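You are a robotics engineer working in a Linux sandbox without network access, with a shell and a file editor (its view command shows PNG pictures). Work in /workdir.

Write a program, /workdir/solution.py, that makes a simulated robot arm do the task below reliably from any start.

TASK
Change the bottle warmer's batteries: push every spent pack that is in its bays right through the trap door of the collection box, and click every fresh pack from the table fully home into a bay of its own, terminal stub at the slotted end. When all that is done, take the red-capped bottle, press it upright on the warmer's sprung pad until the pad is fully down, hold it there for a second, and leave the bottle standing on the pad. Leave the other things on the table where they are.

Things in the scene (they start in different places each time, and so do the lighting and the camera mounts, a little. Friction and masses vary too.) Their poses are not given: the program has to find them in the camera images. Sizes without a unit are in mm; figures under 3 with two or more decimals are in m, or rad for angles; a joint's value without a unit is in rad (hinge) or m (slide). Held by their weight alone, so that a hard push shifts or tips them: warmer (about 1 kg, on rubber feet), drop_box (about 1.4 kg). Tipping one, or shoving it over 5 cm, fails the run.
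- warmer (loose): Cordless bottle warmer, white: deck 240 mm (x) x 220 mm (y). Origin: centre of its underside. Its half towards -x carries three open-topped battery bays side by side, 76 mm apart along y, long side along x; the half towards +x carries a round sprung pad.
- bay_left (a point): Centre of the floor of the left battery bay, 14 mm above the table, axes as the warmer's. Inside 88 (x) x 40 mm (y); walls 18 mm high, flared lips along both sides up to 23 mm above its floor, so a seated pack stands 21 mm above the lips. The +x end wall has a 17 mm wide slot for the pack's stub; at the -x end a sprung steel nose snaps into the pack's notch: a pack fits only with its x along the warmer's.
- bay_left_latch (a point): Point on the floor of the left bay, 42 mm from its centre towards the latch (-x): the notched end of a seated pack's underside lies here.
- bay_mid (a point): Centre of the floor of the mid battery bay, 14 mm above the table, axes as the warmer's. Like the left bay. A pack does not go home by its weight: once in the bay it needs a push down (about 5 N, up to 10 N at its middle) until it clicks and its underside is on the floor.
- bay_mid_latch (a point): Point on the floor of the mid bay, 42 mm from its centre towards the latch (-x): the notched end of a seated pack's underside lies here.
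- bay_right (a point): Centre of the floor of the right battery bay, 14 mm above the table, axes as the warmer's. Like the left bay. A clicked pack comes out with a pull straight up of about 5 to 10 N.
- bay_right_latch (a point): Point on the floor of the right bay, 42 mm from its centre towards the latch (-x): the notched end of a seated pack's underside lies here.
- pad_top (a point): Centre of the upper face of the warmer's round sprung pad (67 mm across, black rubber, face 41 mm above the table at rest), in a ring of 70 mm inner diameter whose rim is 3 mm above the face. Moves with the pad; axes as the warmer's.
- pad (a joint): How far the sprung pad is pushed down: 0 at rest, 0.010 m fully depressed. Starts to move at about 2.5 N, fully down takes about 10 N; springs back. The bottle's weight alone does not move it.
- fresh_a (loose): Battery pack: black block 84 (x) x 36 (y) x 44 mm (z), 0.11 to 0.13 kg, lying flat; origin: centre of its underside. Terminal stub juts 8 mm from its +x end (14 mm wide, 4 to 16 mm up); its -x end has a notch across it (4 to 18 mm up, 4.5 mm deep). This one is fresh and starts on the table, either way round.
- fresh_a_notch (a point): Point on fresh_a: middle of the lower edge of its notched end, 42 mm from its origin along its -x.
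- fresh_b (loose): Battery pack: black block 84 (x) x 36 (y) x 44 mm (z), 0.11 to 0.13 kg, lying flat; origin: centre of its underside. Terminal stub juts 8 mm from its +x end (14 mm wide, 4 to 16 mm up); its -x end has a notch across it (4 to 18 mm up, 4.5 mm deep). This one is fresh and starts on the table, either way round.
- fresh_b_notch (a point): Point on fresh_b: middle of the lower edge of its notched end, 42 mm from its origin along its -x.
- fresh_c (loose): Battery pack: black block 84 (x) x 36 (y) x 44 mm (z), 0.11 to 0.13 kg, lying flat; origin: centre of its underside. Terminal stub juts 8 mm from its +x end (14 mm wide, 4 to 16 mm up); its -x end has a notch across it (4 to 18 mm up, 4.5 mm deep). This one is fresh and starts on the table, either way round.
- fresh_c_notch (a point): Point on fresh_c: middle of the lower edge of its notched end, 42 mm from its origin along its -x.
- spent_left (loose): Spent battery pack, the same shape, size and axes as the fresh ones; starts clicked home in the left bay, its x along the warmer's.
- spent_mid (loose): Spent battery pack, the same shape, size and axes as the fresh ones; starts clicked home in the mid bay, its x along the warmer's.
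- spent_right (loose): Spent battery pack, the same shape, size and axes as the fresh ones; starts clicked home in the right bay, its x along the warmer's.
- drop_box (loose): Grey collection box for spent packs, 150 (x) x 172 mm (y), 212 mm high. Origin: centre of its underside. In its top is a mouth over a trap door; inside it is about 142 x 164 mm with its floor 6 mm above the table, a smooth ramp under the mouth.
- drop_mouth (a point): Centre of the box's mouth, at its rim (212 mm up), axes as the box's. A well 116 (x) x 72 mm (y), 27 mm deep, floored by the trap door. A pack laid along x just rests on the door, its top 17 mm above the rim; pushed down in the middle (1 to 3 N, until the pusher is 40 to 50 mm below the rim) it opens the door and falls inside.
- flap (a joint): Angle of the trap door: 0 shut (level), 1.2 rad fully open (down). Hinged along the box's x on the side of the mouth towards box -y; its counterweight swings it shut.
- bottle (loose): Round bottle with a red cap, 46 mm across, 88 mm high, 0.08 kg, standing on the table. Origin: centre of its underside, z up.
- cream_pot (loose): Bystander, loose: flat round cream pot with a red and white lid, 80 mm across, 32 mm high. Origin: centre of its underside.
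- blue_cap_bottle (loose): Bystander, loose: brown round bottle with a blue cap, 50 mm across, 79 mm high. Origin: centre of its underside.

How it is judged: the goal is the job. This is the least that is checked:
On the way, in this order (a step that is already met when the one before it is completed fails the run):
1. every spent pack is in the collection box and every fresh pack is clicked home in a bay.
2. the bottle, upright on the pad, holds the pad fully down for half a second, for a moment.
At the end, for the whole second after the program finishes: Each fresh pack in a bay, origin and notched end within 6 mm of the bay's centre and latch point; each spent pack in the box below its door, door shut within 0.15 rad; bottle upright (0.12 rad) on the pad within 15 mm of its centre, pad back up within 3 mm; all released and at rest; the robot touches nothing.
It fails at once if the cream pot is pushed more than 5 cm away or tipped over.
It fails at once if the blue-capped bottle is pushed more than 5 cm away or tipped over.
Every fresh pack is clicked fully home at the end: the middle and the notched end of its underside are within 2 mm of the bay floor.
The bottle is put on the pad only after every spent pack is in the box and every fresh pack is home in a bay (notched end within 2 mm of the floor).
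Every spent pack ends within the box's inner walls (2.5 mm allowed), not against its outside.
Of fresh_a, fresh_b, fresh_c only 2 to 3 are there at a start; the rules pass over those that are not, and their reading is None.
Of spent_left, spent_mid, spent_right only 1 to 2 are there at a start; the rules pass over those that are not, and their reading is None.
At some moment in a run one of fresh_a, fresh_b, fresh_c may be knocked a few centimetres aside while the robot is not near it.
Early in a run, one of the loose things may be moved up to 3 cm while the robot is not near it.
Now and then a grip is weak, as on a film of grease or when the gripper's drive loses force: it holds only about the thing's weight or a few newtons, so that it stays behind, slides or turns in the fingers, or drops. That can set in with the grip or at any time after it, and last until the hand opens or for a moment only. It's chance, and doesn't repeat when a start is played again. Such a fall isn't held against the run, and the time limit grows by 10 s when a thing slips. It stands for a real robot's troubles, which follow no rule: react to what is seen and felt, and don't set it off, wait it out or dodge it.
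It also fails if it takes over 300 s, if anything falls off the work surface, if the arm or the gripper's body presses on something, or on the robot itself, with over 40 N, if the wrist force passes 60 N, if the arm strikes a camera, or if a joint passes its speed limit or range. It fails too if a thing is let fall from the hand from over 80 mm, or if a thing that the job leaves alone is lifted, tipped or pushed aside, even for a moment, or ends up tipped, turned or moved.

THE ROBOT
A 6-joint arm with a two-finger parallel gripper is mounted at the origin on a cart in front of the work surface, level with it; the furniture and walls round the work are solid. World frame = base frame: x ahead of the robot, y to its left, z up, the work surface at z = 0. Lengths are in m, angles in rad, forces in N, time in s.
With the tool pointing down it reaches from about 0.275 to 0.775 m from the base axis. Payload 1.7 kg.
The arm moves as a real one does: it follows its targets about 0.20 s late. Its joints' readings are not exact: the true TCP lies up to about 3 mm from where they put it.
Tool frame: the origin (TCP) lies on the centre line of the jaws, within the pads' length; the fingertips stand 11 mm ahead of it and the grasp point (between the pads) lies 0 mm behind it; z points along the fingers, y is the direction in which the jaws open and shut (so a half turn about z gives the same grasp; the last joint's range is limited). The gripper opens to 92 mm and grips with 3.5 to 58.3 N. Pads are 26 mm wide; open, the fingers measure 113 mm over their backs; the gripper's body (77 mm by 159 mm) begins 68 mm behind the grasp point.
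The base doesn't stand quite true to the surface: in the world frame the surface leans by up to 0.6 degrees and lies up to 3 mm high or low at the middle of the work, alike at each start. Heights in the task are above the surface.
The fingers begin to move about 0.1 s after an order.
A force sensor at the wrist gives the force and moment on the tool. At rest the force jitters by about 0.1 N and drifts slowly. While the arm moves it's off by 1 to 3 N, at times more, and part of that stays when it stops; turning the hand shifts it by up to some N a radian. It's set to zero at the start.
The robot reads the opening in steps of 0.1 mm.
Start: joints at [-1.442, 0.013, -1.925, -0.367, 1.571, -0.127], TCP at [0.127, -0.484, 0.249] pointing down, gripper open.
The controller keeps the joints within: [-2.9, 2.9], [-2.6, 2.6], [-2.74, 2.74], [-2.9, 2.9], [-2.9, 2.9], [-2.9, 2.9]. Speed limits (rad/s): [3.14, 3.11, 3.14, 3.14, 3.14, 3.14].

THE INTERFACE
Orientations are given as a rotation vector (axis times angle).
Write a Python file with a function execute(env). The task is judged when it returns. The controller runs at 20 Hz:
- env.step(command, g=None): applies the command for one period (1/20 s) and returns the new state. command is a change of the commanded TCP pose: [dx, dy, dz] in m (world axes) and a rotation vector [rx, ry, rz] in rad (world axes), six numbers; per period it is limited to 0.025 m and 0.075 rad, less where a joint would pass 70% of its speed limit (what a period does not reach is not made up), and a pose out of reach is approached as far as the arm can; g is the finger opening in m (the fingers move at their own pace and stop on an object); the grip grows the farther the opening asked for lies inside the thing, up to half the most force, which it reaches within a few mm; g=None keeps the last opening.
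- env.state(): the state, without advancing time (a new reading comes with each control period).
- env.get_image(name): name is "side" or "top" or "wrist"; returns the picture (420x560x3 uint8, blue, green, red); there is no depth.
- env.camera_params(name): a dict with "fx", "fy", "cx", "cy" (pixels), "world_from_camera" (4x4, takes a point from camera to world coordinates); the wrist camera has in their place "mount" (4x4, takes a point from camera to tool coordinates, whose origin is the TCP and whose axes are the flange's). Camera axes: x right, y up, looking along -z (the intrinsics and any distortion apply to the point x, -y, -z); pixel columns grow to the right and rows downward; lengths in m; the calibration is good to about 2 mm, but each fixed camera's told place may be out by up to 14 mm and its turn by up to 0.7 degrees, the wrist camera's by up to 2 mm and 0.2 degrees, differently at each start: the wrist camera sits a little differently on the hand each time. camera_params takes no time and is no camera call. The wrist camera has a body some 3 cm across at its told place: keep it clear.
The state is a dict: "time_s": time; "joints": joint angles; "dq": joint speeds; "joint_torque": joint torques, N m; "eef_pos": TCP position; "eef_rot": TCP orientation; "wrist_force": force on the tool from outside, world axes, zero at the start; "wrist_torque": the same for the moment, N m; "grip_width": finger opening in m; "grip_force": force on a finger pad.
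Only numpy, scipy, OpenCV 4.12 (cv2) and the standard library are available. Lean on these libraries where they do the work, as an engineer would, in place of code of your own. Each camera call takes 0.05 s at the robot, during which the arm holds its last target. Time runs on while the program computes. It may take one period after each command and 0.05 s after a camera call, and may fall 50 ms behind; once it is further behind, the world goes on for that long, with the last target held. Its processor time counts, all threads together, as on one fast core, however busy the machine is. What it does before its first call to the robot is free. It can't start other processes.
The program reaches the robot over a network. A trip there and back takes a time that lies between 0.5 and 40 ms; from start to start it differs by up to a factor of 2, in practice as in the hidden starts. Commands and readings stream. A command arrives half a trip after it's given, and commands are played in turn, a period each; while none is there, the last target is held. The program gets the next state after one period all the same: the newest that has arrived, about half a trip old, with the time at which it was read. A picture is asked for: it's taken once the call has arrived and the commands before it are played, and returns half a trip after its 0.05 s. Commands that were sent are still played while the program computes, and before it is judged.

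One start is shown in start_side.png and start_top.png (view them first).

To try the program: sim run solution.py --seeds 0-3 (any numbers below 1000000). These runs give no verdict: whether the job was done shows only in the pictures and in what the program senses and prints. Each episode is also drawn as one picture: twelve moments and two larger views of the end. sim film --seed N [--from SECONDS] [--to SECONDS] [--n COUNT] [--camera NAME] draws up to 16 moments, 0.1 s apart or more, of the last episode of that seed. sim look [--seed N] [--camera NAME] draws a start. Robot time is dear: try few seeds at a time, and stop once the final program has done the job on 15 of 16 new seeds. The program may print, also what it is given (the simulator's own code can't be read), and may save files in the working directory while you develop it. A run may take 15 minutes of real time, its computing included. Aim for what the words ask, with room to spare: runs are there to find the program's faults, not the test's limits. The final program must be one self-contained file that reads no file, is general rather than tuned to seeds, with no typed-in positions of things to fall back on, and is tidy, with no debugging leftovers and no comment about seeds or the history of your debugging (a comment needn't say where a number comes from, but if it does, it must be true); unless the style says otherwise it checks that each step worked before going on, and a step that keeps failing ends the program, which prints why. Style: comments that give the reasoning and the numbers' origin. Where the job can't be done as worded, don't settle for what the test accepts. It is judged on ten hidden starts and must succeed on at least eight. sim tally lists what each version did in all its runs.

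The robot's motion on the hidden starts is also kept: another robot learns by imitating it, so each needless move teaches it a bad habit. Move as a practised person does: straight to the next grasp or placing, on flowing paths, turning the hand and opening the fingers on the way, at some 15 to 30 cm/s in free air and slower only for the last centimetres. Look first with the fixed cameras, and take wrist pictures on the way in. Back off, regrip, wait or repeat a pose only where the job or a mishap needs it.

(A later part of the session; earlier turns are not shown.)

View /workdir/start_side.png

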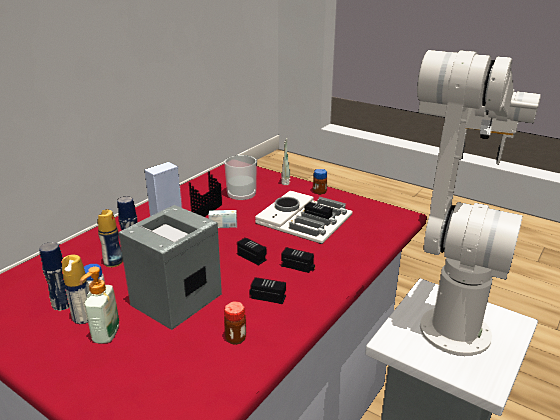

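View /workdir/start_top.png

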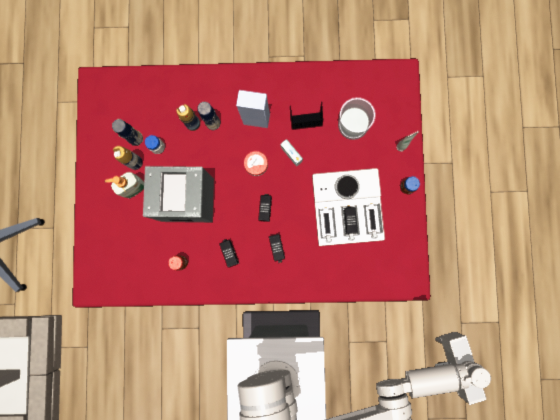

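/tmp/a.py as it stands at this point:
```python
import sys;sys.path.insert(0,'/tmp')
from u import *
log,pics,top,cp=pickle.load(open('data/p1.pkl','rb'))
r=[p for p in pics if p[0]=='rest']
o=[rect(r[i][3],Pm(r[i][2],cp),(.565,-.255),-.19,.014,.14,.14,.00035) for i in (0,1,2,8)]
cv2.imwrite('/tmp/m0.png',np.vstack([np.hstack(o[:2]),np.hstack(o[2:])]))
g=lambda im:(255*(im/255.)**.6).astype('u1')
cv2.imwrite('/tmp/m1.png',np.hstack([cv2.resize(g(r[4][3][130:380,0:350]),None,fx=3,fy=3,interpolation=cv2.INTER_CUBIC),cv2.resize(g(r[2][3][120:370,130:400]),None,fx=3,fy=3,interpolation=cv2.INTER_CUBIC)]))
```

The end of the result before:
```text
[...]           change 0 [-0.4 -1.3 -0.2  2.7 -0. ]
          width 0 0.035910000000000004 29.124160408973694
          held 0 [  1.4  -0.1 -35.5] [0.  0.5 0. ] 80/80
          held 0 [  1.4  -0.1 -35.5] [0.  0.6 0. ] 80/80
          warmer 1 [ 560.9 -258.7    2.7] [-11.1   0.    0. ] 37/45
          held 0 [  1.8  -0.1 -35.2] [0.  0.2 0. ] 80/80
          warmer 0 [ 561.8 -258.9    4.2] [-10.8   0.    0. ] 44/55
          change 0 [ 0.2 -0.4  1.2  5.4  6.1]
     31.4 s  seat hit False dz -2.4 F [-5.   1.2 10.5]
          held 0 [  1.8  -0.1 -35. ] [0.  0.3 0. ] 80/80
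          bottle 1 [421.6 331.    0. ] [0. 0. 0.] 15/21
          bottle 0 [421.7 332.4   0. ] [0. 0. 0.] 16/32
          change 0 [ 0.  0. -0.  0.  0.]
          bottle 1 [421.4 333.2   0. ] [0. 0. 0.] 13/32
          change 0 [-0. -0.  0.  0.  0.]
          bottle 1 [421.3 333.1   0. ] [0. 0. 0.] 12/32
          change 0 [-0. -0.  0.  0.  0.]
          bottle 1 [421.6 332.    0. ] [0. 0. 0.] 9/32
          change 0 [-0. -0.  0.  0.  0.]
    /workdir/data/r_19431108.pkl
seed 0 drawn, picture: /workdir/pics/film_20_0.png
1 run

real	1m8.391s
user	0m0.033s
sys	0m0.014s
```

```bash
cd /workdir/dev; cat > show.py <<'E'
import sys,pickle,cv2,numpy as np
log,pics,cp=pickle.load(open(sys.argv[1],'rb'))
idx=[int(a) for a in sys.argv[2:]] or range(len(pics))
k=1 if len(idx)<=9 else .6 if len(idx)<=30 else .45; c=3 if len(idx)<=9 else 6 if len(idx)<=30 else 7
ims=[]
for i in idx:
    n,a,b,im=pics[i];im=cv2.resize(im,None,fx=k,fy=k,interpolation=cv2.INTER_AREA);cv2.putText(im,'%d %.1fs'%(i,b['time_s']),(3,im.shape[0]-4),0,.55,(0,255,255),2);ims.append(im)
while len(ims)%c: ims.append(ims[0]*0)
cv2.imwrite('/tmp/m0.png',np.vstack([np.hstack(ims[r:r+c]) for r in range(0,len(ims),c)]))
E
cat > tr.py <<'E'
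import sys,pickle,numpy as np
np.set_printoptions(precision=1,suppress=True,linewidth=200)
log,pics,cp=pickle.load(open(sys.argv[1],'rb'))
p0=log[0][2]['eef_pos'];st=int(sys.argv[4]) if len(sys.argv)>4 else 1
for c,g,s in log[::st]:
    if float(sys.argv[2])<=s['time_s']<=float(sys.argv[3]): print('%.2f cz %.1f'%(s['time_s'],(c[2]+p0[2])*1e3),s['eef_pos']*1e3,s['wrist_force'],s['wrist_torque']*10,'w %.1f f %.1f'%(s['grip_width']*1e3,s['grip_force']))
E
f=../data/r_19431108.pkl; python3 show.py $f; python3 tr.py $f 19 21.5; echo; python3 tr.py $f 29.3 31.8;echo; python3 tr.py $f 4.2 5.6 2; echo; python3 tr.py $f 8.6 12.4 2
```

View /tmp/m0.png

```text
19.02 cz 74.7 [ 513.9 -251.6   82.8] [ 0.6 -2.8 -1.2] [-0.7 -0.2  0.2] w 35.9 f 29.1
19.07 cz 73.7 [ 513.8 -251.7   81. ] [ 0.4 -2.8 -1.6] [-0.7 -0.3  0.2] w 35.9 f 29.1
19.12 cz 72.9 [ 513.8 -251.7   79.2] [ 0.5 -3.2 -0.5] [-0.7 -0.2  0.1] w 35.9 f 29.1
19.18 cz 72.2 [ 513.7 -251.6   77.5] [ 0.7 -2.2 -0.6] [-0.6 -0.2  0.1] w 35.9 f 29.1
19.23 cz 71.6 [ 513.6 -251.6   76.1] [ 0.5 -2.2 -0.3] [-0.6 -0.3  0.2] w 35.9 f 29.1
19.27 cz 71.0 [ 513.5 -251.6   74.9] [ 0.3 -2.4 -1.1] [-0.7 -0.2  0.1] w 35.9 f 29.1
19.32 cz 70.4 [ 513.5 -251.6   74. ] [ 1.  -2.6 -1.3] [-0.7 -0.2  0.2] w 35.9 f 29.1
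19.38 cz 69.8 [ 513.6 -251.6   73.2] [ 0.6 -2.6 -1.4] [-0.7 -0.1  0.2] w 35.9 f 29.1
19.43 cz 69.2 [ 513.6 -251.7   72.6] [ 1.  -2.3 -1.2] [-0.7 -0.2  0.2] w 35.9 f 29.1
19.48 cz 68.6 [ 513.6 -251.7   72. ] [ 0.7 -2.6 -1.3] [-0.7 -0.3  0.1] w 35.9 f 29.1
19.52 cz 68.0 [ 513.6 -251.7   71.3] [ 1.1 -2.8 -0.9] [-0.7 -0.2  0.2] w 35.9 f 29.1
19.57 cz 67.4 [ 513.6 -251.7   70.7] [ 1.3 -2.4 -0.4] [-0.6 -0.2  0.3] w 35.9 f 29.1
19.62 cz 66.8 [ 513.7 -251.7   70.2] [ 1.3 -2.  -0.2] [-0.7 -0.3  0.2] w 35.9 f 29.2
19.68 cz 66.2 [ 513.8 -251.8   69.7] [ 1.1 -2.3 -0.5] [-0.7 -0.2  0.2] w 35.9 f 29.2
19.73 cz 65.6 [ 513.8 -251.8   69. ] [ 0.8 -2.4 -0. ] [-0.8 -0.2  0.2] w 35.9 f 29.1
19.77 cz 65.0 [ 513.7 -251.7   68.4] [ 1.1 -2.4 -0.1] [-0.9 -0.2  0.2] w 35.9 f 29.1
19.82 cz 64.4 [ 513.7 -251.7   67.7] [ 0.9 -2.6 -0.3] [-0.8 -0.3  0.2] w 35.9 f 29.1
19.88 cz 63.8 [ 513.6 -251.7   67.1] [ 0.8 -2.9 -0.4] [-0.9 -0.5  0.3] w 35.9 f 29.2
19.93 cz 63.2 [ 513.6 -251.7   66.4] [ 1.2 -2.7  0.2] [-0.8 -0.6  0.3] w 35.9 f 29.2
19.98 cz 62.6 [ 513.6 -251.7   65.8] [ 1.4 -2.9 -0. ] [-0.9 -0.7  0.2] w 35.9 f 29.1
20.02 cz 62.0 [ 513.7 -251.7   65.3] [ 1.7 -2.6  0.4] [-1.1 -1.6  0.2] w 35.9 f 29.2
20.07 cz 61.4 [ 513.8 -251.7   64.8] [ 2.3 -2.4  0.2] [-0.8 -2.   0.2] w 35.9 f 29.1
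20.12 cz 60.8 [ 513.8 -251.8   64.2] [ 2.2 -2.7  0.6] [-0.8 -2.2  0.2] w 35.9 f 29.2
20.18 cz 60.2 [ 513.9 -251.8   63.6] [ 2.5 -2.7  1. ] [-0.8 -2.3  0.2] w 35.9 f 29.2
20.23 cz 59.6 [ 513.8 -251.7   63. ] [ 1.9 -2.5  0.5] [-1.1 -2.5  0.3] w 35.9 f 29.2
20.27 cz 59.0 [ 513.8 -251.7   62.3] [ 2.5 -3.2  0.5] [-1.5 -2.4  0.4] w 35.9 f 29.2
20.32 cz 58.4 [ 513.7 -251.7   61.7] [ 2.5 -2.8  0.3] [-1.7 -2.3  0.5] w 35.9 f 29.2
20.38 cz 57.8 [ 513.7 -251.7   61.1] [ 1.3 -2.2  3.5] [-0.1 -0.2  0.4] w 35.9 f 29.2
20.43 cz 57.2 [ 513.8 -251.8   60.7] [ 0.9 -1.7  3.3] [0.4 0.  0.2] w 35.9 f 29.2
20.48 cz 56.6 [ 513.9 -251.8   60.2] [ 0.9 -1.6  3.6] [ 0.8 -0.2  0.2] w 35.9 f 29.2
20.52 cz 56.0 [ 513.9 -251.8   59.6] [ 1.1 -1.9  3.6] [ 0.8 -0.4  0.2] w 35.9 f 29.2
20.57 cz 55.4 [ 513.9 -251.8   59. ] [ 1.5 -1.9  3.5] [ 0.3 -0.5  0.3] w 35.9 f 29.2
20.62 cz 54.8 [ 514.  -251.9   58.6] [-0.3 -1.2  9.9] [1.1 3.1 0.2] w 35.9 f 29.2
20.68 cz 54.2 [ 514.3 -252.1   58.5] [-0.2 -1.2 10.7] [0.9 3.6 0.1] w 35.9 f 29.2
20.73 cz 53.6 [ 514.6 -252.2   58.4] [-1.3 -0.9 13.2] [1.4 4.5 0.2] w 35.9 f 29.2
20.77 cz 53.0 [ 514.9 -252.4   58.4] [-2.  -0.5 16.6] [3.  6.  0.5] w 35.9 f 29.2
20.82 cz 52.4 [ 515.1 -252.5   58.3] [-2.7  1.3 20.1] [6.6 7.6 1. ] w 35.9 f 29.2
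20.88 cz 52.4 [ 515.4 -252.7   58.2] [-2.9  2.4 23.4] [9.2 9.1 1.8] w 35.9 f 29.2
20.93 cz 52.4 [ 515.7 -252.7   58.1] [-4.   3.7 26. ] [11.8 10.5  2.3] w 35.9 f 29.2
20.98 cz 52.4 [ 516.  -252.8   58.1] [-3.9  4.5 28.4] [13.7 11.5  2.6] w 35.9 f 29.2
21.02 cz 52.4 [ 516.2 -252.8   58.1] [-4.5  5.6 29.5] [14.9 11.8  2.9] w 35.9 f 29.2
21.07 cz 52.4 [ 516.3 -252.9   58. ] [-4.5  5.8 30.2] [16.1 12.7  3. ] w 35.9 f 29.2
21.12 cz 52.4 [ 516.4 -252.9   58. ] [-4.8  6.  30.4] [16.4 12.7  3.2] w 35.9 f 29.2
21.25 cz 58.0 [ 516.4 -252.9   58. ] [-4.7  6.3 30.6] [17.1 12.7  3.2] w 35.9 f 29.2
21.30 cz 58.0 [ 516.5 -252.9   58. ] [-4.8  6.9 29.3] [17.3 12.6  3.3] w 35.9 f 29.2
21.35 cz 58.0 [ 516.6 -253.    58.1] [-4.1  5.9 25.5] [16.3 10.7  3.3] w 35.9 f 29.2
21.40 cz 58.0 [ 516.  -252.9   57.2] [ 0.1 -2.  -2.2] [-1.2  0.7  0.1] w 37.8 f 0.0
21.45 cz 58.0 [ 514.7 -252.1   55.7] [ 0.8 -2.5 -0.2] [-0.4  0.   0.2] w 46.7 f 0.0

29.32 cz 66.0 [ 525.2 -175.    69.3] [-1.8 -0.8 -0.5] [-0.1  0.4  0.2] w 35.9 f 29.1
29.37 cz 65.4 [ 525.2 -175.    68.6] [-1.6 -0.8 -0.6] [-0.1  0.4  0.1] w 35.9 f 29.1
29.42 cz 64.8 [ 525.2 -175.    68. ] [-1.6 -0.7 -0.3] [-0.1  0.5  0.1] w 35.9 f 29.1
29.47 cz 64.2 [ 525.1 -175.    67.4] [-1.4 -0.2  0. ] [0.  0.3 0.1] w 35.9 f 29.1
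29.52 cz 63.6 [ 525.4 -175.1   67. ] [-1.   0.2  1.3] [-0.1 -0.6  0.1] w 35.9 f 29.1
29.57 cz 63.0 [ 525.6 -175.2   66.7] [-0.3 -0.8  2.2] [-0.2 -1.7  0.1] w 35.9 f 29.1
29.62 cz 62.4 [ 525.8 -175.2   66.4] [ 0.2 -0.2  2.9] [-0.5 -3.2  0.1] w 35.9 f 29.1
29.67 cz 61.8 [ 525.9 -175.3   66. ] [ 1.  -0.9  2.5] [-0.8 -4.   0. ] w 35.9 f 29.1
29.72 cz 61.2 [ 525.9 -175.3   65.4] [ 1.3 -1.   2.2] [-1.  -4.8  0.1] w 35.9 f 29.1
29.77 cz 60.6 [ 525.8 -175.3   64.6] [ 1.6 -0.7  1.9] [-1.2 -5.8  0.2] w 35.9 f 29.1
29.82 cz 60.0 [ 525.7 -175.2   63.9] [ 1.9 -0.3  1.3] [-1.3 -6.6  0.1] w 35.9 f 29.1
29.87 cz 59.4 [ 525.7 -175.2   63.1] [ 2.  -1.1  0.4] [-1.4 -7.2  0.1] w 35.9 f 29.1
29.92 cz 58.8 [ 525.6 -175.1   62.3] [ 2.5 -0.7 -0.1] [-1.6 -7.7  0. ] w 35.9 f 29.1
29.97 cz 58.2 [ 525.4 -175.1   61.5] [ 2.9 -0.7 -0.4] [-1.7 -8.1  0.1] w 35.9 f 29.1
30.02 cz 57.6 [ 525.3 -175.    60.7] [ 2.5 -1.2 -0.6] [-1.7 -8.3  0.1] w 35.9 f 29.1
30.07 cz 57.0 [ 525.2 -175.    60.1] [ 2.6 -1.4 -0.2] [-1.8 -8.5  0.1] w 35.9 f 29.1
30.12 cz 56.4 [ 525.1 -174.9   59.5] [ 2.5 -1.5  0.2] [-1.7 -8.5  0.1] w 35.9 f 29.1
30.17 cz 55.8 [ 525.1 -174.9   58.9] [ 2.9 -1.5 -0.1] [-1.6 -8.5  0.1] w 35.9 f 29.1
30.22 cz 55.2 [ 525.1 -174.9   58.3] [ 2.5 -1.6 -0.6] [-1.8 -8.5  0.2] w 35.9 f 29.1
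30.27 cz 54.6 [ 525.  -174.9   57.6] [ 2.8 -0.9 -1.1] [-1.9 -8.6  0.2] w 35.9 f 29.1
30.32 cz 54.0 [ 525.  -174.9   56.9] [ 2.5 -1.3 -1.4] [-1.8 -8.7  0.1] w 35.9 f 29.1
30.37 cz 53.4 [ 524.8 -174.8   56.2] [ 2.4 -1.3 -2.2] [-1.8 -8.6  0.1] w 35.9 f 29.1
30.42 cz 52.8 [ 524.7 -174.8   55.4] [ 2.4 -1.5 -2.7] [-2.1 -8.1  0.3] w 35.9 f 29.1
30.47 cz 52.2 [ 524.6 -174.7   54.6] [ 1.5 -1.1 -3.2] [-1.6 -6.6  0.2] w 35.9 f 29.1
30.52 cz 51.6 [ 524.4 -174.6   53.9] [ 1.  -1.2 -3.1] [-1.4 -5.8  0.1] w 35.9 f 29.1
30.57 cz 51.0 [ 524.2 -174.6   53.1] [-1.3 -1.1 -1.3] [-0.2 -0.6  0.1] w 35.9 f 29.1
30.62 cz 50.5 [ 524.2 -174.6   52.5] [-1.9 -0.6 -1. ] [-0.   0.5  0.1] w 35.9 f 29.1
30.67 cz 50.1 [ 524.3 -174.6   52.1] [-1.7 -0.7 -0.7] [-0.1  0.5  0.1] w 35.9 f 29.1
30.72 cz 49.7 [ 524.4 -174.7   51.7] [-2.2 -0.2 -1.1] [-0.   0.5  0.1] w 35.9 f 29.1
30.77 cz 49.5 [ 524.4 -174.7   51.2] [-2.  -0.2 -0.7] [0.  0.5 0.1] w 35.9 f 29.2
30.82 cz 49.4 [ 524.7 -174.8   51.1] [-3.7  0.3  5.2] [ 1.1  5.  -0.2] w 35.9 f 29.8
30.87 cz 49.4 [ 524.9 -174.9   51. ] [-4.2  0.8  7.4] [ 1.5  6.5 -0.3] w 35.9 f 29.8
30.92 cz 49.4 [ 525. -175.   51.] [-4.3  0.7  8.1] [ 1.7  7.2 -0.3] w 35.9 f 29.8
30.97 cz 49.4 [ 525.2 -175.1   51. ] [-4.6  1.   9. ] [ 1.8  7.8 -0.3] w 35.9 f 29.8
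31.02 cz 49.4 [ 525.2 -175.1   51. ] [-4.7  1.   9.6] [ 2.   8.2 -0.3] w 35.9 f 29.8
31.07 cz 49.4 [ 525.3 -175.1   51. ] [-4.7  1.  10. ] [ 2.1  8.4 -0.3] w 35.9 f 29.8
31.12 cz 49.4 [ 525.3 -175.1   51. ] [-4.8  0.8  9.8] [ 2.1  8.5 -0.3] w 35.9 f 29.7
31.17 cz 49.4 [ 525.3 -175.1   51. ] [-4.9  0.9 10.2] [ 2.1  8.7 -0.2] w 35.9 f 29.8
31.22 cz 49.4 [ 525.3 -175.1   51. ] [-4.8  1.  10.4] [ 2.2  8.7 -0.2] w 35.9 f 29.7
31.27 cz 49.4 [ 525.3 -175.1   51. ] [-5.   1.  10.4] [ 2.4  9.2 -0.3] w 35.9 f 29.8
31.32 cz 49.4 [ 525.3 -175.1   51. ] [-5.1  1.3 10.6] [ 2.4  9.3 -0.3] w 35.9 f 29.8
31.37 cz 49.4 [ 525.3 -175.1   51. ] [-5.2  1.2 10.5] [ 2.5  9.4 -0.2] w 35.9 f 29.8
31.42 cz 49.4 [ 525.3 -175.1   51. ] [-5.   1.2 10.5] [ 2.4  9.5 -0.3] w 35.9 f 29.8
31.54 cz 51.0 [ 525.3 -175.1   51. ] [-5.2  1.2 10.6] [ 2.4  9.5 -0.3] w 35.9 f 29.8
31.59 cz 51.0 [ 525.3 -175.1   51. ] [-5.1  1.4 10.5] [ 2.5  9.4 -0.4] w 35.9 f 29.8
31.64 cz 51.0 [ 525.3 -175.1   51. ] [-5.3  1.2 10.3] [ 2.5  9.4 -0.4] w 35.9 f 29.8
31.69 cz 51.0 [ 525.3 -175.    50.9] [-1.5  4.6  3.3] [ 7.3 -0.4  0.1] w 37.8 f 2.1
31.74 cz 51.0 [ 525.3 -175.    50.9] [-0.7  1.2  1.3] [ 1.  -0.3  0.1] w 46.7 f 0.0

4.28 cz 65.3 [ 496.9 -325.2   58. ] [-1.2 -1.1  0.6] [-1.1  0.1  0.2] w 36.0 f 4.4
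4.38 cz 70.3 [ 496.5 -324.8   59.7] [-2.2 -0.1 -0.7] [-0.6  0.5  0.2] w 36.0 f 4.4
4.47 cz 79.8 [ 496.5 -324.8   63.9] [-1.1  0.4 -1.3] [0.2 0.3 0.1] w 35.9 f 4.4
4.58 cz 93.8 [ 496.1 -324.5   69.4] [-1.5 -0.6 -1.2] [-0.8  0.4  0.1] w 35.9 f 4.4
4.67 cz 109.1 [ 495.9 -324.3   78.4] [-1.7 -1.9 -0.9] [-0.   0.6  0.1] w 26.4 f 0.0
4.78 cz 122.3 [ 496.4 -324.8   92. ] [-2.4 -1.7  0.1] [-0.1  0.4  0. ] w 24.3 f 0.0
4.88 cz 132.5 [ 496.5 -323.8  106.6] [-1.8 -2.6 -0.1] [-0.6  0.6  0.1] w 24.0 f 0.0
4.97 cz 141.0 [ 499.5 -316.1  120.9] [-1.4 -2.4  0.2] [-0.8  0.6  0.2] w 24.0 f 0.0
5.08 cz 149.2 [ 504.6 -299.9  132.8] [-1.6 -2.2 -2. ] [-0.6  0.5  0.1] w 24.0 f 0.0
5.17 cz 157.3 [ 510.2 -277.2  141.7] [-2.1 -4.2 -1.7] [-0.3  0.5  0.1] w 24.0 f 0.0
5.28 cz 165.5 [ 516.4 -252.4  150. ] [-1.6 -2.6 -0.5] [-0.2  0.5  0.1] w 24.0 f 0.0
5.38 cz 173.6 [ 523.  -226.8  158.3] [-1.9 -0.3 -0.1] [-0.1  0.5  0.1] w 24.0 f 0.0
5.47 cz 181.8 [ 529.7 -200.9  166.5] [-2.  -1.   0.5] [-0.1  0.4  0.1] w 24.0 f 0.0
5.58 cz 189.9 [ 535.8 -174.8  174.1] [-2.7 -0.8  1.7] [-0.1  0.4  0.1] w 24.0 f 0.0

8.62 cz 225.7 [643.3 294.3 227.5] [-1.7 -1.6 -0.4] [-0.2  0.5  0.2] w 24.0 f 0.0
8.72 cz 225.7 [643.5 294.4 227.1] [-1.5 -0.9  0.2] [-0.2  0.5  0.2] w 24.0 f 0.0
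8.82 cz 225.7 [643.6 294.4 226.9] [-1.9 -0.9 -0.1] [-0.1  0.5  0.1] w 34.8 f 0.0
8.93 cz 226.3 [643.6 294.4 226.7] [-2.  -1.   0.4] [-0.1  0.5  0.2] w 42.8 f 0.0
9.03 cz 230.0 [643.5 294.4 226.5] [-1.7 -1.   0.2] [-0.2  0.5  0.2] w 43.9 f 0.0
9.12 cz 237.7 [643.5 294.4 226.5] [-1.6 -0.9  0.7] [-0.1  0.5  0.1] w 44.0 f 0.0
9.22 cz 245.3 [642.6 294.1 227.2] [-2.1 -1.2 -1. ] [-0.2  0.5  0.1] w 44.0 f 0.0
9.32 cz 249.0 [643.  294.2 232.9] [-1.2 -0.8 -0.4] [-0.2  0.4  0.1] w 44.0 f 0.0
9.43 cz 249.7 [643.7 294.5 241.9] [-1.5 -0.5  1.6] [-0.2  0.5  0.1] w 44.0 f 0.0
9.53 cz 249.7 [644.  294.6 247.8] [-1.7 -0.7 -0. ] [-0.2  0.5  0.1] w 44.0 f 0.0
9.62 cz 249.7 [643.6 294.5 249.2] [-1.3 -0.9  0.4] [-0.3  0.5  0.1] w 33.2 f 0.0
9.72 cz 249.7 [643.3 294.4 249.2] [-2.  -1.  -0.4] [-0.3  0.6  0.2] w 9.1 f 0.0
9.82 cz 249.3 [643.3 294.4 249.3] [-1.6 -1.1 -0.2] [-0.2  0.5  0.2] w 1.2 f 0.0
9.93 cz 247.1 [643.4 294.4 249.4] [-1.5 -1.  -0.4] [-0.2  0.5  0.2] w 0.4 f 0.0
10.03 cz 242.3 [643.4 294.4 249.6] [-1.8 -0.9 -0.5] [-0.2  0.5  0.1] w 0.4 f 0.0
10.12 cz 235.7 [643.9 294.6 249.4] [-1.6 -0.6 -0.2] [-0.1  0.4  0.2] w 0.4 f 0.0
10.22 cz 228.7 [643.9 294.6 246.4] [-2.9 -0.2  0.5] [-0.2  0.6  0.2] w 0.4 f 0.0
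10.32 cz 221.7 [643.7 294.5 240.7] [-1.2 -1.1  0.3] [-0.1  0.5  0.1] w 0.4 f 0.0
10.43 cz 214.7 [643.5 294.4 232.4] [-1.4 -0.9  0.4] [-0.1  0.5  0.1] w 0.4 f 0.0
10.53 cz 207.7 [643.4 294.4 223.9] [-1.6 -1.3  0.7] [-0.2  0.5  0.2] w 0.4 f 0.0
10.62 cz 200.7 [643.4 294.4 216.4] [-1.  -1.6  0.3] [-0.1  0.4  0.1] w 0.4 f 0.0
10.72 cz 193.7 [643.5 294.4 209.4] [-1.2 -1.6  0.4] [-0.2  0.5  0.2] w 0.4 f 0.0
10.82 cz 186.7 [643.5 294.4 202.4] [-2.  -2.2 -0.2] [-0.1  0.5  0.1] w 0.4 f 0.0
10.93 cz 179.9 [643.5 294.4 195.3] [-1.3 -1.9 -0.3] [-0.2  0.5  0.2] w 0.4 f 0.0
11.03 cz 174.4 [643.7 294.7 188.9] [-1.8 -1.9  3.1] [-0.9  1.   0.2] w 0.4 f 1.1
11.12 cz 171.5 [643.7 294.8 182.6] [-2.3 -1.2  2.3] [-0.   0.4  0.1] w 0.4 f 1.0
11.22 cz 170.7 [643.4 294.6 176.6] [-1.7 -0.1  1.7] [0.6 0.4 0.1] w 0.4 f 0.8
11.32 cz 170.7 [643.2 294.6 172.9] [-2.5 -0.6  1.3] [0.8 0.6 0.2] w 0.4 f 0.7
11.43 cz 170.7 [643.2 294.6 171.8] [-1.9 -0.7  0.9] [1.  0.9 0.2] w 0.4 f 0.7
11.53 cz 170.8 [643.4 294.7 171.6] [-2.3 -0.3  1.2] [1.2 1.4 0.1] w 0.4 f 0.7
11.62 cz 173.3 [643.4 294.7 171.6] [-2.3 -0.3  1.6] [1.  1.2 0.1] w 0.4 f 0.7
11.72 cz 181.3 [643.4 294.7 171.6] [-2.3 -0.2  1.4] [1.  1.3 0.1] w 0.4 f 0.7
11.82 cz 194.8 [642.5 294.4 171.1] [-2.1 -0.3  0.9] [ 1.6 -0.2  0.2] w 0.4 f 0.6
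11.93 cz 210.7 [641.6 294.1 176.2] [-1.  -1.3  0.1] [1.5 0.7 0.2] w 0.4 f 0.5
12.03 cz 226.1 [642.8 294.4 191.2] [-2.  -1.8  0.8] [-0.2  1.2  0.1] w 0.4 f 0.8
12.12 cz 238.0 [643.3 294.6 207.3] [-0.8 -1.6 -0. ] [-0.   0.4  0.2] w 2.4 f 0.0
12.22 cz 244.1 [642.6 294.4 221.7] [-1.5 -1.1  1.1] [-0.1  0.2  0.2] w 23.1 f 0.0
12.32 cz 245.4 [638.7 292.7 234.2] [-1.2  0.4  0.2] [0.3 0.2 0.2] w 48.9 f 0.0
```

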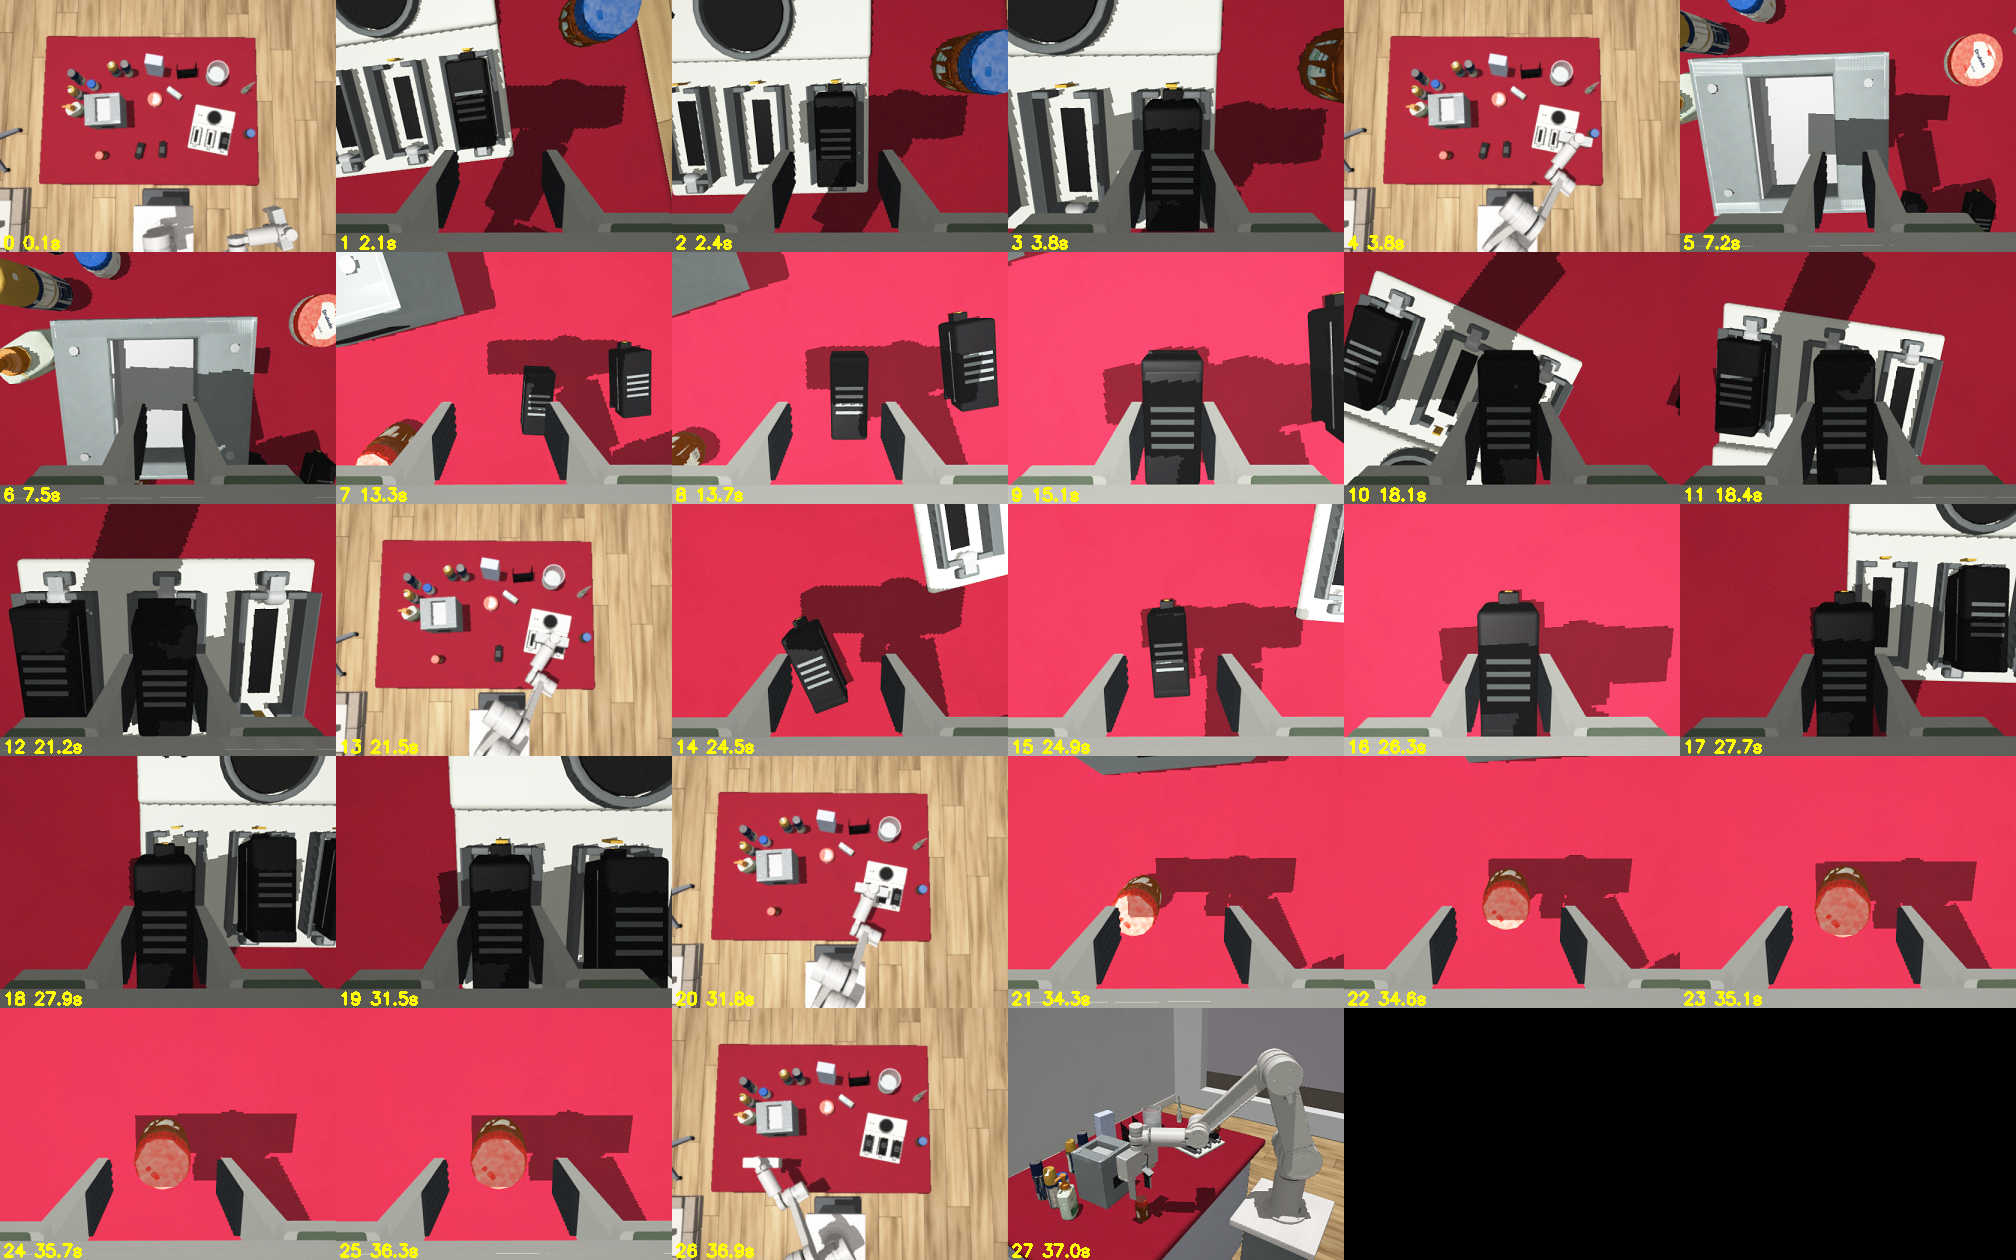

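```bash
cd /workdir/dev; f=../data/r_19431108.pkl; python3 tr.py $f 3.3 4.3; python3 - <<'E'
import pickle,cv2,numpy as np
log,pics,cp=pickle.load(open('../data/r_19431108.pkl','rb'))
g=lambda im:(255*(im/255.)**.5).astype('u1')
z=lambda im,k=2:cv2.resize(im,None,fx=k,fy=k,interpolation=cv2.INTER_CUBIC)
a=np.hstack([z(g(pics[i][3][100:400,130:430])) for i in (11,12,19)])
b=np.hstack([z(pics[i][3][160:310,200:350],4) for i in (22,24)]+[z(pics[27][3][200:350,170:320],4)])
cv2.imwrite('/tmp/m0.png',np.vstack([a,b]))
E
cd ..; sim film --seed 0 --from 19.8 --to 22 --n 8 --camera side
```

View /tmp/m0.png

```text
3.33 cz 57.7 [ 497.1 -325.1   61.4] [-0.9 -1.3 -0.4] [-0.   0.5  0.2] w 56.0 f 0.0
3.38 cz 57.7 [ 497.1 -325.2   60. ] [-2.  -1.  -0.4] [-0.1  0.4  0.2] w 56.0 f 0.0
3.42 cz 57.7 [ 497.2 -325.3   59.3] [-1.8 -0.6  0.1] [-0.2  0.5  0.1] w 56.0 f 0.0
3.48 cz 57.7 [ 497.3 -325.4   58.9] [-1.6 -0.5 -0.1] [-0.1  0.5  0.1] w 54.1 f 0.0
3.52 cz 57.7 [ 497.4 -325.5   58.9] [-1.4 -0.5 -0.2] [-0.1  0.4  0.1] w 45.2 f 0.0
3.58 cz 57.7 [ 497.5 -325.6   58.9] [ 0.4  1.4 -0.1] [ 3.  -2.2  0.1] w 35.8 f 29.2
3.62 cz 57.7 [ 497.5 -325.6   58.9] [-2.1 -0.1  0.6] [0.5 1.2 0.1] w 35.8 f 29.1
3.67 cz 57.7 [ 497.5 -325.6   58.9] [-2.2  0.1  0.9] [0.5 1.6 0. ] w 35.8 f 29.1
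3.88 cz 57.7 [ 497.5 -325.7   58.6] [-1.5 -0.8  0.5] [-0.9  0.5  0.2] w 36.0 f 4.4
3.92 cz 57.9 [ 497.5 -325.6   58.5] [-1.7 -0.7  0.3] [-0.9  0.4  0.1] w 36.0 f 4.4
3.98 cz 58.2 [ 497.5 -325.6   58.5] [-1.5 -0.9  0.5] [-1.   0.5  0.1] w 36.0 f 4.4
4.03 cz 58.8 [ 497.5 -325.6   58.5] [-1.7 -0.8  0.4] [-1.   0.5  0.2] w 36.0 f 4.4
4.08 cz 59.7 [ 497.5 -325.6   58.5] [-1.7 -0.7  0.5] [-1.   0.6  0.1] w 36.0 f 4.4
4.12 cz 60.9 [ 497.5 -325.6   58.4] [-1.6 -1.   0.4] [-1.1  0.3  0.1] w 36.0 f 4.4
4.17 cz 62.2 [ 497.4 -325.6   58.4] [-1.6 -0.9  0.4] [-1.2  0.3  0.2] w 36.0 f 4.4
4.22 cz 63.7 [ 497.4 -325.5   58.3] [-1.3 -1.4  0.8] [-1.3  0.2  0.2] w 36.0 f 4.4
4.28 cz 65.3 [ 496.9 -325.2   58. ] [-1.2 -1.1  0.6] [-1.1  0.1  0.2] w 36.0 f 4.4
picture: /workdir/pics/part_0_0.png
```

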